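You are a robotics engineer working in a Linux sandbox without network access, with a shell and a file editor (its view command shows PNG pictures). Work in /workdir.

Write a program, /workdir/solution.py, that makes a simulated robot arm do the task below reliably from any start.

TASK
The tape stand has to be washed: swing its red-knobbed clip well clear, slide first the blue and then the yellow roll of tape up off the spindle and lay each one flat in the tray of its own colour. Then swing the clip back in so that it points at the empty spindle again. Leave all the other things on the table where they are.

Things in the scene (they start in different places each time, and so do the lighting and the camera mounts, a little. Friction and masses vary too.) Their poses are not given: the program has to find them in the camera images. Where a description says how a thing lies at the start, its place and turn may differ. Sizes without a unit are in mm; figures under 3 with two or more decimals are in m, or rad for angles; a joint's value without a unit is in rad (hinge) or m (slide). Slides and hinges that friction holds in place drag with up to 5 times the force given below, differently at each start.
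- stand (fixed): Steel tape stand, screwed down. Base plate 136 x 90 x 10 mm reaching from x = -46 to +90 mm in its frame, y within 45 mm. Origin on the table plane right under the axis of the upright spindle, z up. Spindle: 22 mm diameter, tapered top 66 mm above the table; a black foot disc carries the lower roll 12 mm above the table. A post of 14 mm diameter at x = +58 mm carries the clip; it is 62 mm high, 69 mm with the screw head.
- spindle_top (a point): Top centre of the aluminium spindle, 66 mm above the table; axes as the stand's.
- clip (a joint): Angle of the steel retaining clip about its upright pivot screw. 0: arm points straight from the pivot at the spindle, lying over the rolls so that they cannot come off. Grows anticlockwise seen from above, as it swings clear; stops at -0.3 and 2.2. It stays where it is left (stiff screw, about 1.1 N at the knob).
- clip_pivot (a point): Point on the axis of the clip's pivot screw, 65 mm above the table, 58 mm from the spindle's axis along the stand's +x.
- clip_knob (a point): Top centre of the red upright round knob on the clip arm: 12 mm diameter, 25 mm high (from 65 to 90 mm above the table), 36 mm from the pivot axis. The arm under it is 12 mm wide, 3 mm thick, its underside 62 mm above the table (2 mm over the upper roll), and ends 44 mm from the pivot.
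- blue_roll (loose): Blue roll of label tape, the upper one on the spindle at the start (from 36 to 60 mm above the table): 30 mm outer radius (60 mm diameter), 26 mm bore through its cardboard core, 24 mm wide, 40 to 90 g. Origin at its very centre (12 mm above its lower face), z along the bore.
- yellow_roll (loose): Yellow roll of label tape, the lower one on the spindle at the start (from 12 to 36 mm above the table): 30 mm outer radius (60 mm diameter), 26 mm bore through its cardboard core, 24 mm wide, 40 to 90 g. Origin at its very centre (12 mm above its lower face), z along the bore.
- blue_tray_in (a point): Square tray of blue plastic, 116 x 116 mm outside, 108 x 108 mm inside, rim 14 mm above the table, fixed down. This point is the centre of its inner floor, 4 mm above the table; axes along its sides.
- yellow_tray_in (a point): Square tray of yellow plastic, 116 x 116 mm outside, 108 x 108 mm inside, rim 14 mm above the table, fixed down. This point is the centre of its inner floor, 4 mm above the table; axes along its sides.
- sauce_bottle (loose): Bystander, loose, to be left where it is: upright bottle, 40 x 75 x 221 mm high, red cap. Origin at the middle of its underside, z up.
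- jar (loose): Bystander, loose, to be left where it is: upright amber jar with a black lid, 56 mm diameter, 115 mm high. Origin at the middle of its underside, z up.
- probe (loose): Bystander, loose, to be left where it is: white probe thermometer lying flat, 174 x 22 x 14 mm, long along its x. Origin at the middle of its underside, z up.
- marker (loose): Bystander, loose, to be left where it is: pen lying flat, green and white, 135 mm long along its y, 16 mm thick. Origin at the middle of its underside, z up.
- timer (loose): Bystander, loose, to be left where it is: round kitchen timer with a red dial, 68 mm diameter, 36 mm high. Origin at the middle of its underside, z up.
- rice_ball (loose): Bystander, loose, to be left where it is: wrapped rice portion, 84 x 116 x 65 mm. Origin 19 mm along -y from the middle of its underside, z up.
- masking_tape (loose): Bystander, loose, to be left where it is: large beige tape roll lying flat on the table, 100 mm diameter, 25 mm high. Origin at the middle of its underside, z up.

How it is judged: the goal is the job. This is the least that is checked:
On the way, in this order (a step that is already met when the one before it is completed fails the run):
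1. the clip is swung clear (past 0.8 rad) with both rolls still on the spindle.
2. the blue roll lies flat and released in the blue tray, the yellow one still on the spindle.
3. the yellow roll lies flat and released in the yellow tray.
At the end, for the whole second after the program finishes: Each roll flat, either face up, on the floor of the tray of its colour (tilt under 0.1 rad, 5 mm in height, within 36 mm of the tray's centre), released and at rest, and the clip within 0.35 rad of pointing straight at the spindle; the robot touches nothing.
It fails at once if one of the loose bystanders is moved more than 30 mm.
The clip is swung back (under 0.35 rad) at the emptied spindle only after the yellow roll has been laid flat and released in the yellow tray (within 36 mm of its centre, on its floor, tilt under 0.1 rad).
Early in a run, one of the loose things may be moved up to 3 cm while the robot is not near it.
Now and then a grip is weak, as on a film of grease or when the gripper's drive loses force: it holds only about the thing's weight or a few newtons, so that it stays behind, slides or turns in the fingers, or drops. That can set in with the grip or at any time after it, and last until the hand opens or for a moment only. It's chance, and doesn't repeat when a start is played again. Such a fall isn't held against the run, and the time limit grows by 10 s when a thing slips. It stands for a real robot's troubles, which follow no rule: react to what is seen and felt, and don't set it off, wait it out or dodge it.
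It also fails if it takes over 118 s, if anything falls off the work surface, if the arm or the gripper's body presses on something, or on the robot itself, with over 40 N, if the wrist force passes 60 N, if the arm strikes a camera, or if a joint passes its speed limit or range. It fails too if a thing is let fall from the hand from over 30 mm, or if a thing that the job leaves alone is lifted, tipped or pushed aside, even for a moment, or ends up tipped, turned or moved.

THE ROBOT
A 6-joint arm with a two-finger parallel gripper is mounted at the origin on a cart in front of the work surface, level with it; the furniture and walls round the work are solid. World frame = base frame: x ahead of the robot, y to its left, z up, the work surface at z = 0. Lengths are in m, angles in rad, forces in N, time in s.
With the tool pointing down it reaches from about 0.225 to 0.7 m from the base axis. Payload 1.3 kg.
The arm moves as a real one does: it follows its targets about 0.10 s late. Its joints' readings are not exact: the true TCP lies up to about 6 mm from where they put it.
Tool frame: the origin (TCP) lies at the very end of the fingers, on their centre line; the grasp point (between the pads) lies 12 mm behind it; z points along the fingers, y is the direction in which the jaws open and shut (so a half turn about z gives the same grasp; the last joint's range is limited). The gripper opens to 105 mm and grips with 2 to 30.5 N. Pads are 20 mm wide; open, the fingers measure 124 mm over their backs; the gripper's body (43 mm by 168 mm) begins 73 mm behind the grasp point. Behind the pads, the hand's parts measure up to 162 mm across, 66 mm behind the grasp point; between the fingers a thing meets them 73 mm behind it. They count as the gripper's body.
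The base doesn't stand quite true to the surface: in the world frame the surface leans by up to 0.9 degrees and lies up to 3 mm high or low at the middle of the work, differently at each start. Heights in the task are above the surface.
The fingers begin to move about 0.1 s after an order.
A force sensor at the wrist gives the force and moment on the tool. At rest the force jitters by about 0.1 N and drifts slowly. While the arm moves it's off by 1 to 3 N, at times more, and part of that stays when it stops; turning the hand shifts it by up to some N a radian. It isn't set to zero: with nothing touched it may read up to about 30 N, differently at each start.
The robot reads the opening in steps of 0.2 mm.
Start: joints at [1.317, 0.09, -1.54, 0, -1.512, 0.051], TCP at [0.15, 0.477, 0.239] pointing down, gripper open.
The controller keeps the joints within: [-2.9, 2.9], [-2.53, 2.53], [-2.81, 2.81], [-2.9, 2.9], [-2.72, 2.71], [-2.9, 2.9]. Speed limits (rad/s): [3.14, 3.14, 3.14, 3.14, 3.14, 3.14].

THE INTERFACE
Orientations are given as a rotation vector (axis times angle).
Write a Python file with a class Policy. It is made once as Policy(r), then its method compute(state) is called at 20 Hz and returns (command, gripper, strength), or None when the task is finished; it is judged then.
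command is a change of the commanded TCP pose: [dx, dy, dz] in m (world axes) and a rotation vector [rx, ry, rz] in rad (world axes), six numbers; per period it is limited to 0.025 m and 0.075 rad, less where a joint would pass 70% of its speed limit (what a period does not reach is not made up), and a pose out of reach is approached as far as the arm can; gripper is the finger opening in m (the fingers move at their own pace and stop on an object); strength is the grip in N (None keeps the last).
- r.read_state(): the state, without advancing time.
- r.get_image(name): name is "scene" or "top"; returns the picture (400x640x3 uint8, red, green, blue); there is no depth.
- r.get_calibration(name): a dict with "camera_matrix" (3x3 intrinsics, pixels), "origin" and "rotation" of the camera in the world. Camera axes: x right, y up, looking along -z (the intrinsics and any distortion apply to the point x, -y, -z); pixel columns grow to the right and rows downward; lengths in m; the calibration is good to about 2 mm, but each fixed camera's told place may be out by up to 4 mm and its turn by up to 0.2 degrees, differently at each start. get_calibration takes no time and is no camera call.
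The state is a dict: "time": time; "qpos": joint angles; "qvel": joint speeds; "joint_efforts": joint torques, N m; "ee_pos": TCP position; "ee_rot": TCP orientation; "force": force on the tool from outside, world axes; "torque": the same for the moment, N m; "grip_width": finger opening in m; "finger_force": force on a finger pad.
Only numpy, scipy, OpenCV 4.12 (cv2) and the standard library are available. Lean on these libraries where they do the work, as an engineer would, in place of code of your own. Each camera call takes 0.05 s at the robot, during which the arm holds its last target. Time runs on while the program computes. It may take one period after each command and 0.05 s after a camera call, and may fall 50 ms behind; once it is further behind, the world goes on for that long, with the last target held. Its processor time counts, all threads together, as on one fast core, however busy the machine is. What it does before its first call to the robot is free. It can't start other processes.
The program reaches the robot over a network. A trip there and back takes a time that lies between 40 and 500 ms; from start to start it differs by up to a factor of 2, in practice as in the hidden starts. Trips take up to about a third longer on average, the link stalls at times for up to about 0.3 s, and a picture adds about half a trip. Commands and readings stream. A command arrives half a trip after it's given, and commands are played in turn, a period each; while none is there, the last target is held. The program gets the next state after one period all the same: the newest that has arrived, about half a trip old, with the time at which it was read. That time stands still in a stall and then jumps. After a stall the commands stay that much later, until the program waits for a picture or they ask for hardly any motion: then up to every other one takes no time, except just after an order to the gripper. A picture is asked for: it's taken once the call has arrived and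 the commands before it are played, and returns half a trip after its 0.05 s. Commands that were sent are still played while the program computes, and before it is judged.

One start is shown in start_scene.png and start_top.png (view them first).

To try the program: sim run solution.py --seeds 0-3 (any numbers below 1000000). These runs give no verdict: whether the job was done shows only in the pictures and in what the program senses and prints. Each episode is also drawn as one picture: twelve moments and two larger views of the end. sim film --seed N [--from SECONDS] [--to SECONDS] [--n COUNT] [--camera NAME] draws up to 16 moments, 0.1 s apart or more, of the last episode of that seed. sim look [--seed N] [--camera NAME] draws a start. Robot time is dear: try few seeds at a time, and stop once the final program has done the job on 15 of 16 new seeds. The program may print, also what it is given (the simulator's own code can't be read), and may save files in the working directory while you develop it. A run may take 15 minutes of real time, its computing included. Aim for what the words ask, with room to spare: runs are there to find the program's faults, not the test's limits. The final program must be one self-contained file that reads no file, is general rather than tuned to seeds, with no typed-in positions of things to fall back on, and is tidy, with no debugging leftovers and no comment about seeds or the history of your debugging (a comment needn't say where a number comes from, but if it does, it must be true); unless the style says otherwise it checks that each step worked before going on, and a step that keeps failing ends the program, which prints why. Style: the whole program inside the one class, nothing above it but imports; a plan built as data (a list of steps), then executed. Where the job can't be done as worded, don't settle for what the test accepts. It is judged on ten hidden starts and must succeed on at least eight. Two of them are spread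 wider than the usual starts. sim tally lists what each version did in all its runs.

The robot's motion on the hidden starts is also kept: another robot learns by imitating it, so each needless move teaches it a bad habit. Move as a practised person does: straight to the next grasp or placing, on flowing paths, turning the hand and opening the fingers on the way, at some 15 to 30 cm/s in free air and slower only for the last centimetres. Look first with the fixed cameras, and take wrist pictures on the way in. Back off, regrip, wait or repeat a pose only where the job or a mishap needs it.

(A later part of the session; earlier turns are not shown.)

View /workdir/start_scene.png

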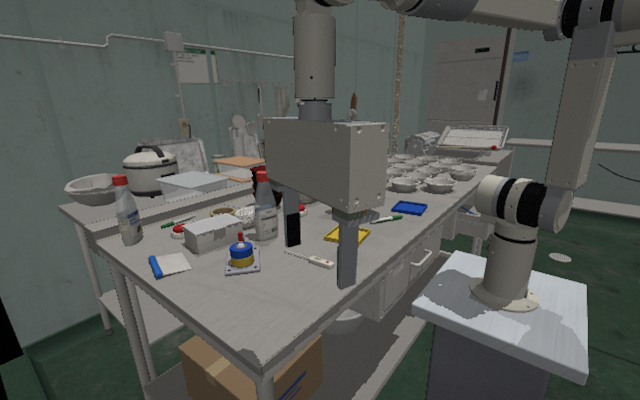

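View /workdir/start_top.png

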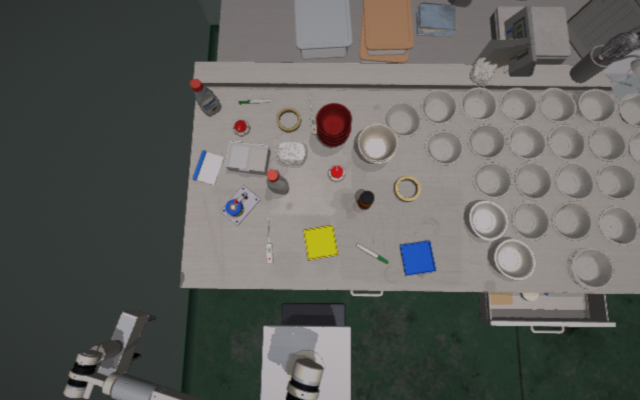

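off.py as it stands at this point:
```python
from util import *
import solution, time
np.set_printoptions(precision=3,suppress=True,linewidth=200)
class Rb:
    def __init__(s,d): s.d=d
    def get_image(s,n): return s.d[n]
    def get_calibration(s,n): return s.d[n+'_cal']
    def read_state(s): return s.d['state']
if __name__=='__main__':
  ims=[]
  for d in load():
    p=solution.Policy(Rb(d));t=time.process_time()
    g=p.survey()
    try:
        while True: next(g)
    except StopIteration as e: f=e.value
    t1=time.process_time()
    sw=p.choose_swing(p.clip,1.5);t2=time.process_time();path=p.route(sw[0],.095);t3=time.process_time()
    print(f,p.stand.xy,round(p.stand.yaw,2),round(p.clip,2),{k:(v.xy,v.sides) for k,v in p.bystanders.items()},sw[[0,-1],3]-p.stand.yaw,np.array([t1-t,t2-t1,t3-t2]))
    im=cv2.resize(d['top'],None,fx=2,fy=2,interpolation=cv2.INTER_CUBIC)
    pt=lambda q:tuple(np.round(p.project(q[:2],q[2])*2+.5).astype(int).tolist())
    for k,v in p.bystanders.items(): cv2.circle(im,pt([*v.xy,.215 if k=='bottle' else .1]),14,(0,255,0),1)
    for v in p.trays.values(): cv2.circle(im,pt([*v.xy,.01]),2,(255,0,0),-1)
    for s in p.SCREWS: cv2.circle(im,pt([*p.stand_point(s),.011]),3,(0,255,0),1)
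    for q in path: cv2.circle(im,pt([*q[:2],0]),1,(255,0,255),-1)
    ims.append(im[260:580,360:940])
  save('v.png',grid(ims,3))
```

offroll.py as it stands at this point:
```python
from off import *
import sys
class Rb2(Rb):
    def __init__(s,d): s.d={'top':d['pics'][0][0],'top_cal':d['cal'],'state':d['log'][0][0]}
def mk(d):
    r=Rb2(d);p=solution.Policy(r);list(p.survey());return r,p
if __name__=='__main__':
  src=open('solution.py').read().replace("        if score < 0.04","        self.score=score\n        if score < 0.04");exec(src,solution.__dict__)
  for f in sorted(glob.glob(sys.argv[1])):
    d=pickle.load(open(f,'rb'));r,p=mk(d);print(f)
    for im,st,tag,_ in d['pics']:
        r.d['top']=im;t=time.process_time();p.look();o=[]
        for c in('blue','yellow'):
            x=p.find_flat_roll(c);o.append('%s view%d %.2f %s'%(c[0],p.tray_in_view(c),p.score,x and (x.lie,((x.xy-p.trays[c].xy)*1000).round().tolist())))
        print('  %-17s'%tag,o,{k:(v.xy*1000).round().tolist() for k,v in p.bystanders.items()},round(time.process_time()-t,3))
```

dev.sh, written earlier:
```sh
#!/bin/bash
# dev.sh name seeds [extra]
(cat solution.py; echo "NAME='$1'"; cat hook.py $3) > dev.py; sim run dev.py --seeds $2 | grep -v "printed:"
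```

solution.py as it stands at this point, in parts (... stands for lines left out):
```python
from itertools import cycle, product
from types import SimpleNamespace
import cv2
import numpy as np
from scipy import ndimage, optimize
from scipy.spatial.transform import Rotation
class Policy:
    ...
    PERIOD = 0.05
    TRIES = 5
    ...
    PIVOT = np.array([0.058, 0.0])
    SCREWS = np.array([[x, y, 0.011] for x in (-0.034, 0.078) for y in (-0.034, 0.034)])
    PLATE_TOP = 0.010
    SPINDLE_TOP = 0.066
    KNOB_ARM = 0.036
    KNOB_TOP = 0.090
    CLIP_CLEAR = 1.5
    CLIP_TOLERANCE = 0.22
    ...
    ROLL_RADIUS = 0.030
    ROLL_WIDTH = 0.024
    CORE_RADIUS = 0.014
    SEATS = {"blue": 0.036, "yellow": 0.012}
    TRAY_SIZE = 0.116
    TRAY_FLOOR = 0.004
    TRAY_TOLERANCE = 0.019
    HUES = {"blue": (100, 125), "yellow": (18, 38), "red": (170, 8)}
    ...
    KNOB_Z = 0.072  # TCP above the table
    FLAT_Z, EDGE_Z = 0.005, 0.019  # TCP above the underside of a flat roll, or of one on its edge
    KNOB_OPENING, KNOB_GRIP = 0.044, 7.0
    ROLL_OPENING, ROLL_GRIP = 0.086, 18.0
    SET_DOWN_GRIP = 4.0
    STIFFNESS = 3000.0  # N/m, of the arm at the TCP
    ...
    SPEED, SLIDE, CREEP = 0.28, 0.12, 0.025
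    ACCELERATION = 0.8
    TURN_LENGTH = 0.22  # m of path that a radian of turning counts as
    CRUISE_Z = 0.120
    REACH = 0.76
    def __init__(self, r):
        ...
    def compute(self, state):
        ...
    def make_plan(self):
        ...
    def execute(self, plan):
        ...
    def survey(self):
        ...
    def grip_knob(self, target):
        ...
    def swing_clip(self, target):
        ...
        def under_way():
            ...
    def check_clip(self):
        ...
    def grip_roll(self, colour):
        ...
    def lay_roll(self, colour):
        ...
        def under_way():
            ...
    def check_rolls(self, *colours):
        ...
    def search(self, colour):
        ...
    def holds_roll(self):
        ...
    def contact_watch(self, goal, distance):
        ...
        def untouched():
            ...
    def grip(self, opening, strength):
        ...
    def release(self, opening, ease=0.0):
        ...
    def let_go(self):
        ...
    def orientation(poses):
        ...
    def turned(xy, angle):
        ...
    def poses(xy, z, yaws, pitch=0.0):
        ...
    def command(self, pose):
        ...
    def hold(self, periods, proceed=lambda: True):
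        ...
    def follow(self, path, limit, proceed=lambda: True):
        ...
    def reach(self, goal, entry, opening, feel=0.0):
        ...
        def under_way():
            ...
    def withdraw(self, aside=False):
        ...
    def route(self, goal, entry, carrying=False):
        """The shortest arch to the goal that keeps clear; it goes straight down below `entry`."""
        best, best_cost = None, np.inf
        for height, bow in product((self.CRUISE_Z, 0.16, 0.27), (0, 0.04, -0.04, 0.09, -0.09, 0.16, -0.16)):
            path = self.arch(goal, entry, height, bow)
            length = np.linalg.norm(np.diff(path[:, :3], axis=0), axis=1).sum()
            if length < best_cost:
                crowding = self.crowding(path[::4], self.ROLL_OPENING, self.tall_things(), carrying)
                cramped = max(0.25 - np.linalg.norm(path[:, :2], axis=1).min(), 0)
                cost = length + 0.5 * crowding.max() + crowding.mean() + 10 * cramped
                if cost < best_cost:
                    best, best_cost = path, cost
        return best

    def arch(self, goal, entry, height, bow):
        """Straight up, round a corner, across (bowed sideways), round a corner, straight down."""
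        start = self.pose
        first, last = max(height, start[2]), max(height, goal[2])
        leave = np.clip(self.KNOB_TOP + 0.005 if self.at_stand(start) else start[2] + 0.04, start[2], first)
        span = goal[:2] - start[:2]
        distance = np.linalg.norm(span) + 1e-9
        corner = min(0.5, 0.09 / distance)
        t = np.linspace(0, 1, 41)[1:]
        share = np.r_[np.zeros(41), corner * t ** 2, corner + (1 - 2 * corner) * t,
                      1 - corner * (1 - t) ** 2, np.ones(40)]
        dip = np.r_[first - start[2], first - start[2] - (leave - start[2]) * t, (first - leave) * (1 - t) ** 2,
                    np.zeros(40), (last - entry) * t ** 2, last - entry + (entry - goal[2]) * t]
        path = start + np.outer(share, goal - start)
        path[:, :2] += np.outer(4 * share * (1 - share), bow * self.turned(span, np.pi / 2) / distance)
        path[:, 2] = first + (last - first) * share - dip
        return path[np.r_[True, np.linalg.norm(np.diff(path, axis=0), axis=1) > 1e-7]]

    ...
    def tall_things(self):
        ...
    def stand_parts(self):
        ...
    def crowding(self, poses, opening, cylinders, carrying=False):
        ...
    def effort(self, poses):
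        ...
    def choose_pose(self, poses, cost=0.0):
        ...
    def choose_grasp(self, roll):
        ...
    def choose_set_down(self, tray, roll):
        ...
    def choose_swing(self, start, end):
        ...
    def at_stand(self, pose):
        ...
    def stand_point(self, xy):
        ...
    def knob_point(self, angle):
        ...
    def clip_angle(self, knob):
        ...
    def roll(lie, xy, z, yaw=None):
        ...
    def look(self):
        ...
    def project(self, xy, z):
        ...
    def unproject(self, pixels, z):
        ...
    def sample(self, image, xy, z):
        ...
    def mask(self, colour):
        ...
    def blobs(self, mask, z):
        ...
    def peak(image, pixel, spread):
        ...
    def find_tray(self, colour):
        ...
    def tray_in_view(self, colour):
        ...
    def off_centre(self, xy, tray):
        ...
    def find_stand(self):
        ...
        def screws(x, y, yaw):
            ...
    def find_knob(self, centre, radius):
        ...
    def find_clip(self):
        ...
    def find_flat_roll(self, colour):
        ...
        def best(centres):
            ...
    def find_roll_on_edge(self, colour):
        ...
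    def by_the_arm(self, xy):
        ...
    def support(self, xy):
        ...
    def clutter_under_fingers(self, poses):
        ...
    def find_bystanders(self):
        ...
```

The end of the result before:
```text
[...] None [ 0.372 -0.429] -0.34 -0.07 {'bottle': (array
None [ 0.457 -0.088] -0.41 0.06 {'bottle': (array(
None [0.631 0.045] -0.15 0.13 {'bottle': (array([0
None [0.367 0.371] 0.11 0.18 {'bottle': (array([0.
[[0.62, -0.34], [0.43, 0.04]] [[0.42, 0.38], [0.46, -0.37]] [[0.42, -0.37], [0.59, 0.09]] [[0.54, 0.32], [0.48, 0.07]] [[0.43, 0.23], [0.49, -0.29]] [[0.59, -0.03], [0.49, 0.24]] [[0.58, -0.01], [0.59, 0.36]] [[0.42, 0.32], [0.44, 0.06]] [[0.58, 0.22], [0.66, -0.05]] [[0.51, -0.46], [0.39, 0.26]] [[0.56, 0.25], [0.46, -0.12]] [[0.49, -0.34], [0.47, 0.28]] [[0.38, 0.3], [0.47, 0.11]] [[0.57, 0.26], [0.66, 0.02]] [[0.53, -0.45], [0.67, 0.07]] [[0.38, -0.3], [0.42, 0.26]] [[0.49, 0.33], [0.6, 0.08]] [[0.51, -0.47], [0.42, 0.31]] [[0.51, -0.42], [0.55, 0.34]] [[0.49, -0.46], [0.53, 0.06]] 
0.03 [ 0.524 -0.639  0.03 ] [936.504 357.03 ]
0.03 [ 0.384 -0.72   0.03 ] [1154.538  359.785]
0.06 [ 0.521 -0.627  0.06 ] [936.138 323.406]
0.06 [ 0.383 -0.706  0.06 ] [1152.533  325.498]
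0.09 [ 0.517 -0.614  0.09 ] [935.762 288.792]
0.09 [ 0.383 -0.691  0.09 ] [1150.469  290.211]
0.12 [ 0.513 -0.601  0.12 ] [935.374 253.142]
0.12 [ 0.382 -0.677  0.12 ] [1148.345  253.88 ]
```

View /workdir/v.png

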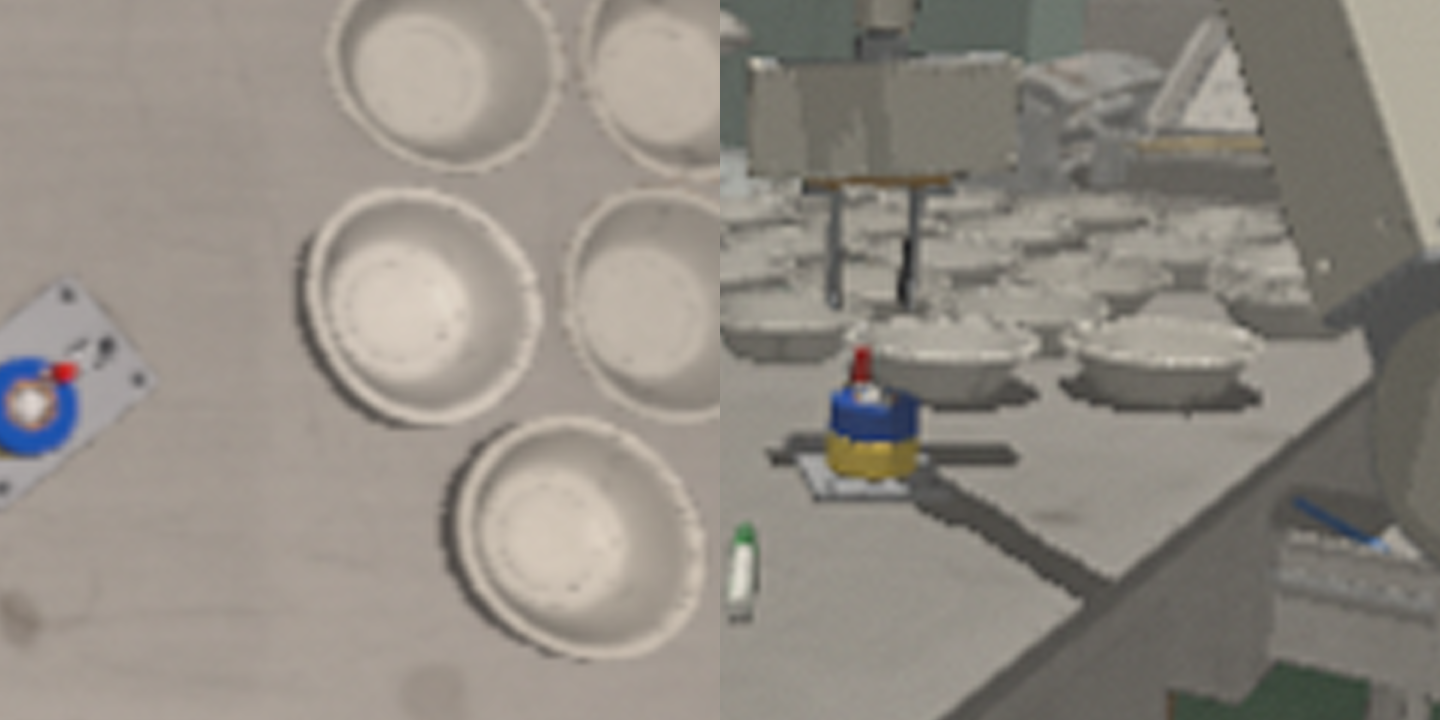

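```bash
cd /workdir; cat > clr.py <<'E'
from off import *
ims=[]
for d in load():
    p=solution.Policy(Rb(d));list(p.survey());P=[];o=[]
    def gap(path,op,c=False):
        g=[]
        for t in p.tall_things():
            g.append(.2*(1-np.sqrt(p.crowding(path,op,[t[:4]+(.2,)],c).max()/6)))
        return int(min(g)*1000)
    def go(path,op,c=False):
        P.append(path);p.pose=path[-1].copy();o.append('%d%s'%(gap(path,op,c),'^' if path[:,2].max()>.14 and len(P)>1 else ''))
    def sw(t):
        s=p.choose_swing(p.clip,t);go(p.route(s[0],.095),.044);go(s,.02);p.clip=t
    sw(1.5)
    for c in('blue','yellow'):
        go(p.route(p.choose_grasp(p.rolls[c]),.078),.086)
        go(p.route(p.choose_set_down(p.trays[c],p.rolls[c]),.034,True),.06,True)
    sw(0)
    print(o,np.array([q[-1,3]-p.stand.yaw for q in P]).round(1))
    im=cv2.resize(d['top'],None,fx=2,fy=2,interpolation=cv2.INTER_CUBIC)
    for k,q in enumerate(P): cv2.polylines(im,[(p.project(q[:,:2],0)*2).astype('i4')],False,[(255,0,255),(0,0,0),(0,0,0),(0,0,255),(0,200,255),(255,128,0),(255,0,0),(0,0,0)][k])
    ims.append(im[280:580,360:940])
save('v.png',grid(ims[:],3))
E
python3 clr.py
```

View /workdir/v.png

```text
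['110', '106', '82', '44^', '55^', '60', '49', '96'] [0.6 1.2 0.3 0.3 0.2 0.2 1.2 0.3]
['81', '48', '48', '86', '79', '76', '48', '48'] [0.4 1.2 0.3 0.3 0.2 0.2 1.2 0.3]
['103', '61', '63', '100', '87', '96', '59', '61'] [0.2 1.2 0.3 0.3 0.2 0.2 1.2 0.3]
['130', '164', '163', '57', '60', '45', '45', '170'] [0.2 1.2 0.3 0.3 0.2 0.1 1.2 0.3]
['46', '46', '38', '38', '36', '38', '58', '36'] [0.8 1.2 2.3 2.3 2.3 2.3 1.2 0.8]
['84', '84', '106', '47', '48', '70', '76', '88'] [0.3 1.2 0.3 0.3 0.2 0.2 1.2 0.3]
['115', '68', '68', '68', '60', '44', '41', '68'] [0.2 1.2 0.3 0.3 0.2 0.2 1.2 0.3]
['98', '99', '119', '101', '97', '89', '89', '105'] [0.2 1.2 0.3 0.3 0.2 0.2 1.2 0.3]
['83', '83', '72', '72', '44', '51', '48^', '70'] [0.5 1.2 0.3 0.3 0.2 0.9 1.2 0.3]
['113', '57', '57', '100', '102', '131', '57', '57'] [0.2 1.2 0.3 0.3 0.2 0.2 1.2 0.3]
['118', '125', '125', '76', '69', '80', '78', '125'] [0.6 0.7 0.3 0.3 0.2 0.2 0.7 0.3]
['57', '55', '51', '51', '48', '48', '46', '57'] [0.2 1.2 0.3 0.3 0.2 0.2 1.2 0.3]
['101', '103', '94', '76', '84', '65', '56', '81'] [0.6 1.2 0.3 0.3 0.2 0.2 1.2 0.3]
['158', '164', '166', '49', '49', '48', '50^', '146'] [ 0.5  1.2  0.3 -0.   0.  -0.7  1.2  0.3]
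['95', '94', '92', '71', '71', '64', '66', '93'] [0.4 1.2 0.3 0.3 0.2 0.2 1.2 0.3]
['43', '44', '45', '47', '47', '45', '58', '46'] [ 0.3  1.2 -0.2 -0.2 -0.2 -0.2  1.2  0. ]
['200', '200', '200', '103', '103', '54', '54', '200'] [0.2 1.2 0.3 0.3 0.2 1.  1.2 0.3]
['77', '48', '35', '69', '76', '108', '48', '48'] [0.4 1.2 0.3 0.3 0.2 0.2 1.2 0.3]
['31', '31', '32', '32', '32^', '32^', '44', '22'] [ 0.9  1.2  2.3  1.8  2.3  2.3  0.7 -0.8]
['188', '147', '147', '104', '114', '70', '52', '147'] [0.5 1.2 0.3 0.3 0.2 0.2 1.2 0.3]
```

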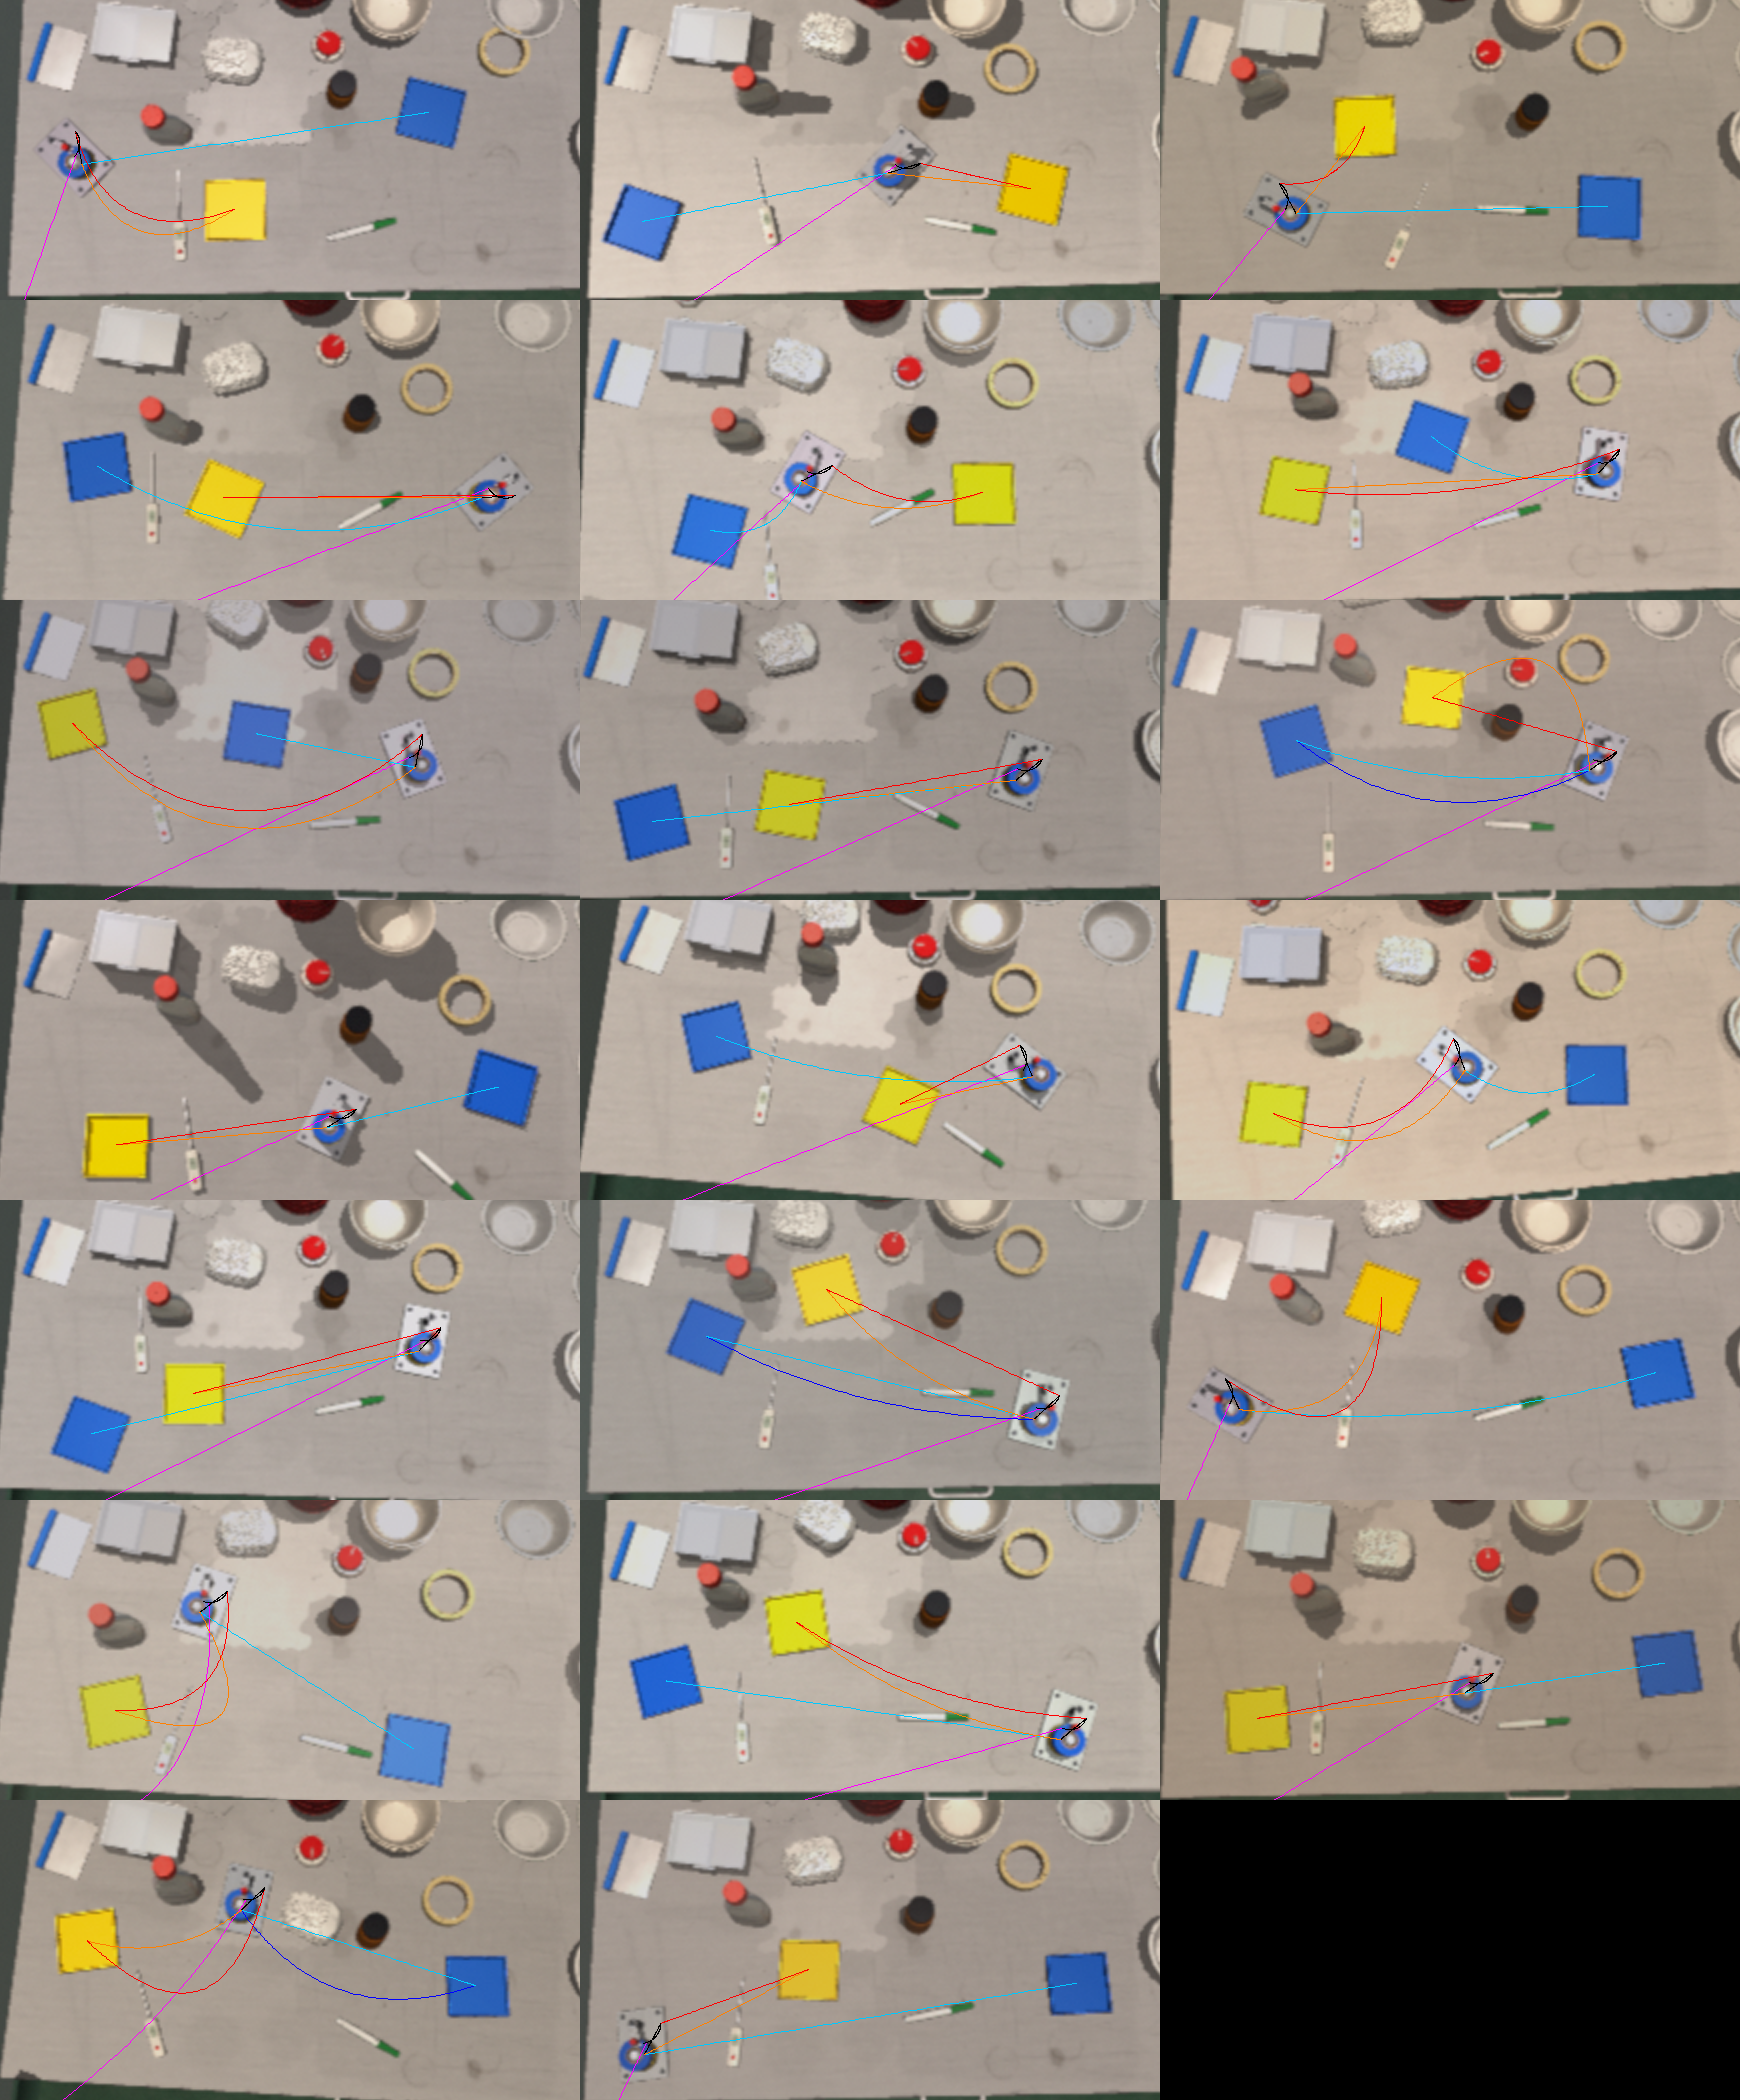

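```bash
cd /workdir; python3 - <<'E'
s=open('solution.py').read()
def rep(a,b):
    global s
    assert s.count(a)==1,a
    s=s.replace(a,b)
a=s.index("        best, best_cost = None, np.inf");b=s.index("    def arch(")
s=s[:a]+'''        bows = [(0, 0), *product((0.03, -0.03, 0.06, -0.06, 0.1, -0.1, 0.15, -0.15), (0, 1, -1))]
        best, best_cost = None, np.inf
        for height, (bow, skew) in product((self.CRUISE_Z, 0.17, 0.275), bows):
            path = self.arch(goal, entry, height, bow, skew)
            radii = np.linalg.norm(path[:, :2], axis=1)
            out_of_reach = max(0.25 - radii.min(), np.hypot(radii, path[:, 2] + 0.06).max() - self.REACH, 0)
            cost = np.linalg.norm(np.diff(path[:, :3], axis=0), axis=1).sum() + 10 * out_of_reach
            if cost < best_cost:
                crowding = self.crowding(path[::4], self.ROLL_OPENING, self.tall_things(), carrying)
                cost += 0.5 * crowding.max() + crowding.mean()
                if cost < best_cost:
                    best, best_cost = path, cost
        return best

'''+s[b:]
rep('''    def arch(self, goal, entry, height, bow):
        """Straight up, round a corner, across (bowed sideways), round a corner, straight down."""''','''    def arch(self, goal, entry, height, bow, skew):
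        """Straight up, round a corner, across, round a corner and straight down.

        The way across is bowed sideways by `bow`, earlier or later as `skew` is 1 or -1.
        """''')
rep("""        path[:, :2] += np.outer(4 * share * (1 - share), bow * self.turned(span, np.pi / 2) / distance)
""","""        sideways = 4 * bow * share * (1 - share) * (1 + skew * (1 - 2 * share))
        path[:, :2] += np.outer(sideways, self.turned(span, np.pi / 2) / distance)
""")
open('solution.py','w').write(s)
E
time python3 clr.py; python3 off.py | awk '{print $NF}' | tr '\n' ' '
```

View /workdir/pics/film_43_6.png

```text
['110', '106', '82', '52^', '52^', '46', '57', '96'] [0.6 1.2 0.3 0.3 0.2 0.2 1.2 0.3]
['81', '48', '48', '86', '79', '76', '48', '48'] [0.4 1.2 0.3 0.3 0.2 0.2 1.2 0.3]
['103', '61', '63', '100', '87', '96', '57', '61'] [0.2 1.2 0.3 0.3 0.2 0.2 1.2 0.3]
['130', '164', '163', '63', '61', '45', '45', '170'] [0.2 1.2 0.3 0.3 0.2 0.1 1.2 0.3]
['46', '46', '38', '38', '37', '38', '58', '36'] [0.8 1.2 2.3 2.3 2.3 2.3 1.2 0.8]
['84', '84', '106', '47', '48', '70', '68', '88'] [0.3 1.2 0.3 0.3 0.2 0.2 1.2 0.3]
['115', '68', '68', '68', '60', '47', '46^', '68'] [0.2 1.2 0.3 0.3 0.2 0.2 1.2 0.3]
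['98', '99', '119', '101', '97', '89', '89', '105'] [0.2 1.2 0.3 0.3 0.2 0.2 1.2 0.3]
['83', '83', '72', '52', '50', '43^', '51^', '70'] [0.5 1.2 0.3 0.3 0.2 0.9 1.2 0.3]
['113', '57', '57', '100', '102', '131', '57', '57'] [0.2 1.2 0.3 0.3 0.2 0.2 1.2 0.3]
['118', '125', '125', '72', '60', '80', '78', '125'] [0.6 0.7 0.3 0.3 0.2 0.2 0.7 0.3]
['57', '55', '51', '51', '48', '48', '47', '57'] [0.2 1.2 0.3 0.3 0.2 0.2 1.2 0.3]
['101', '103', '94', '76', '84', '65', '56', '81'] [0.6 1.2 0.3 0.3 0.2 0.2 1.2 0.3]
['158', '164', '166', '49', '49', '47', '47', '146'] [ 0.5  1.2  0.3 -0.   0.  -0.7  1.2  0.3]
['95', '94', '92', '70', '65', '66', '66', '93'] [0.4 1.2 0.3 0.3 0.2 0.2 1.2 0.3]
['43', '44', '45', '47', '47', '45', '59', '46'] [ 0.3  1.2 -0.2 -0.2 -0.2 -0.2  1.2  0. ]
['200', '200', '200', '103', '103', '54', '54', '200'] [0.2 1.2 0.3 0.3 0.2 1.  1.2 0.3]
['77', '48', '35', '69', '76', '108', '48', '48'] [0.4 1.2 0.3 0.3 0.2 0.2 1.2 0.3]
['31', '31', '32', '32', '32', '32', '44', '22'] [ 0.9  1.2  2.3  1.8  2.3  2.3  0.7 -0.8]
['188', '147', '147', '104', '114', '70', '52', '147'] [0.5 1.2 0.3 0.3 0.2 0.2 1.2 0.3]
0.025] 0.034] ] 0.029] 0.044] 0.025] 0.023] 0.023] 0.024] 0.024] 0.024] 0.019] 0.024] 0.017] 0.022] 0.049] 0.018] 0.018] 0.056] 0.025] 

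real	0m12.404s
user	0m11.360s
sys	0m1.645s
```

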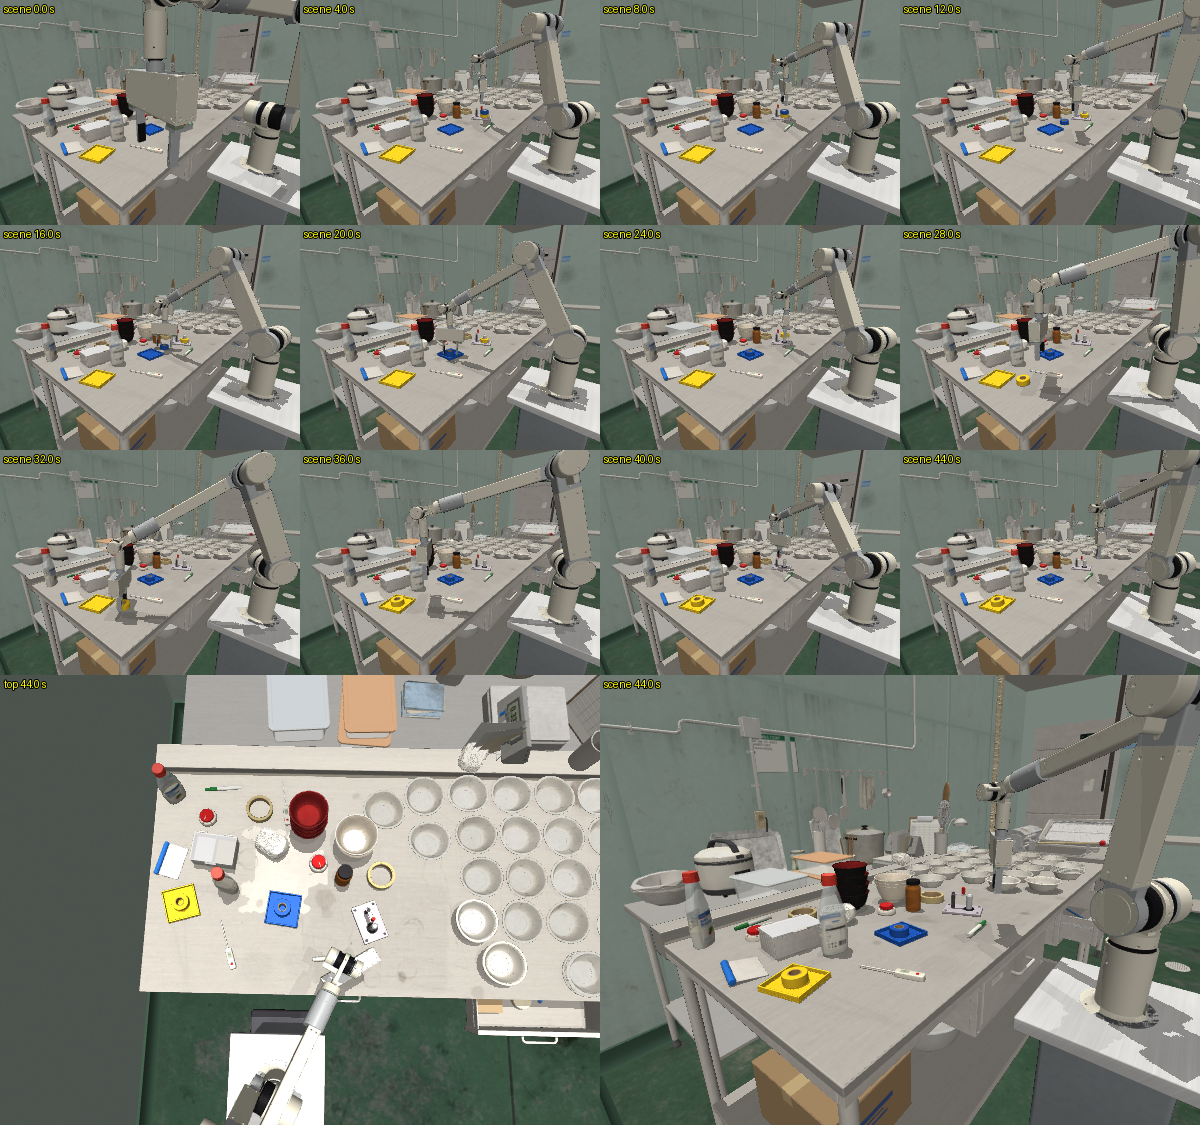

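```bash
cd /workdir; cat > t_off.py <<'E'
class Policy(Policy):
    def survey(s):
        f=yield from super().survey()
        s.felt+=s.turned([.011,.006],s.stand.yaw)
        return f
E
./dev.sh e 9,10,15,18 | grep -v drawn; ./dev.sh f 7 t_drop.py;  ./dev.sh g 1,2 t_off.py
```

```text
seed 9: ran (27.65 s)
  peaks (forces smoothed over 0.04 s; joint_speed as a share of its limit): {'wrist_N': 16.64, 'joint_speed': 0.32}
    Done.
    id 53217 felt [-4.5  1.2] clip 0.003308495477520258
seed 10: ran (29.27 s)
  peaks (forces smoothed over 0.04 s; joint_speed as a share of its limit): {'wrist_N': 9.22, 'joint_speed': 0.42}
    Done.
    id 50486 felt [0. 0.] clip -0.00994349231862632
seed 15: ran (28.52 s)
  peaks (forces smoothed over 0.04 s; joint_speed as a share of its limit): {'wrist_N': 8.61, 'joint_speed': 0.43}
    Done.
    id 62075 felt [0. 0.] clip 0.05591664548696611
seed 18: ran (28.86 s)
  peaks (forces smoothed over 0.04 s; joint_speed as a share of its limit): {'wrist_N': 14.31, 'joint_speed': 0.43}
    Done.
    id 63070 felt [-2.8 -1.7] clip 0.06414743765096494
4 run
seed 7: ran (43.07 s)
  peaks (forces smoothed over 0.04 s; joint_speed as a share of its limit): {'wrist_N': 23.84, 'joint_speed': 0.42}
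    11.8 s, lay blue: the roll slipped out
    27.0 s, lay yellow: the roll slipped out
    Done.
    id 48345 felt [0. 0.] clip -0.006124542527189803
seed 7 drawn, picture: /workdir/pics/film_49_7.png
1 run
seed 1: ran (38.14 s)
  peaks (forces smoothed over 0.04 s; joint_speed as a share of its limit): {'wrist_N': 13.5, 'joint_speed': 0.42}
    3.1 s, grip closed clip: the fingers missed the knob
    7.2 s, grip closed clip: the fingers missed the knob
    11.3 s, grip closed clip: the fingers missed the knob
    Done.
    id 41993 felt [0.8 2.8] clip -0.06701616064232954
seed 2: ran (39.82 s)
  peaks (forces smoothed over 0.04 s; joint_speed as a share of its limit): {'wrist_N': 9.92, 'joint_speed': 0.44}
    4.6 s, grip closed clip: the fingers missed the knob
    8.8 s, grip closed clip: the fingers missed the knob
    13.0 s, grip closed clip: the fingers missed the knob
    Done.
    id 50356 felt [ 2.1 -3. ] clip -0.05314151574199467
seed 1 drawn, picture: /workdir/pics/film_51_1.png
seed 2 drawn, picture: /workdir/pics/film_51_2.png
2 run
```

```bash
cd /workdir; ls pics | tail -12; cat > moved.py <<'E'
from offroll import *
ims=[]
for f in sys.argv[1:]:
    d=pickle.load(open(f,'rb'));a=d['pics'][0][0];b=d['pics'][-1][0]
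    z=lambda im:cv2.resize(im[130:300,170:480],None,fx=2,fy=2,interpolation=cv2.INTER_CUBIC)
    ims+=[z(a),z(b),z(np.clip(cv2.absdiff(a,b).astype(int)*3,0,255).astype('u1'))]
save('v.png',grid(ims,3))
E
python3 moved.py logs/e_* logs/f_* logs/g_*
```

View /workdir/v.png

```text
film_48_15.png
film_48_18.png
film_48_9.png
film_49_7.png
film_51_1.png
film_51_2.png
look_1.png
look_2.png
look_3.png
look_4.png
look_5.png
look_6.png
```

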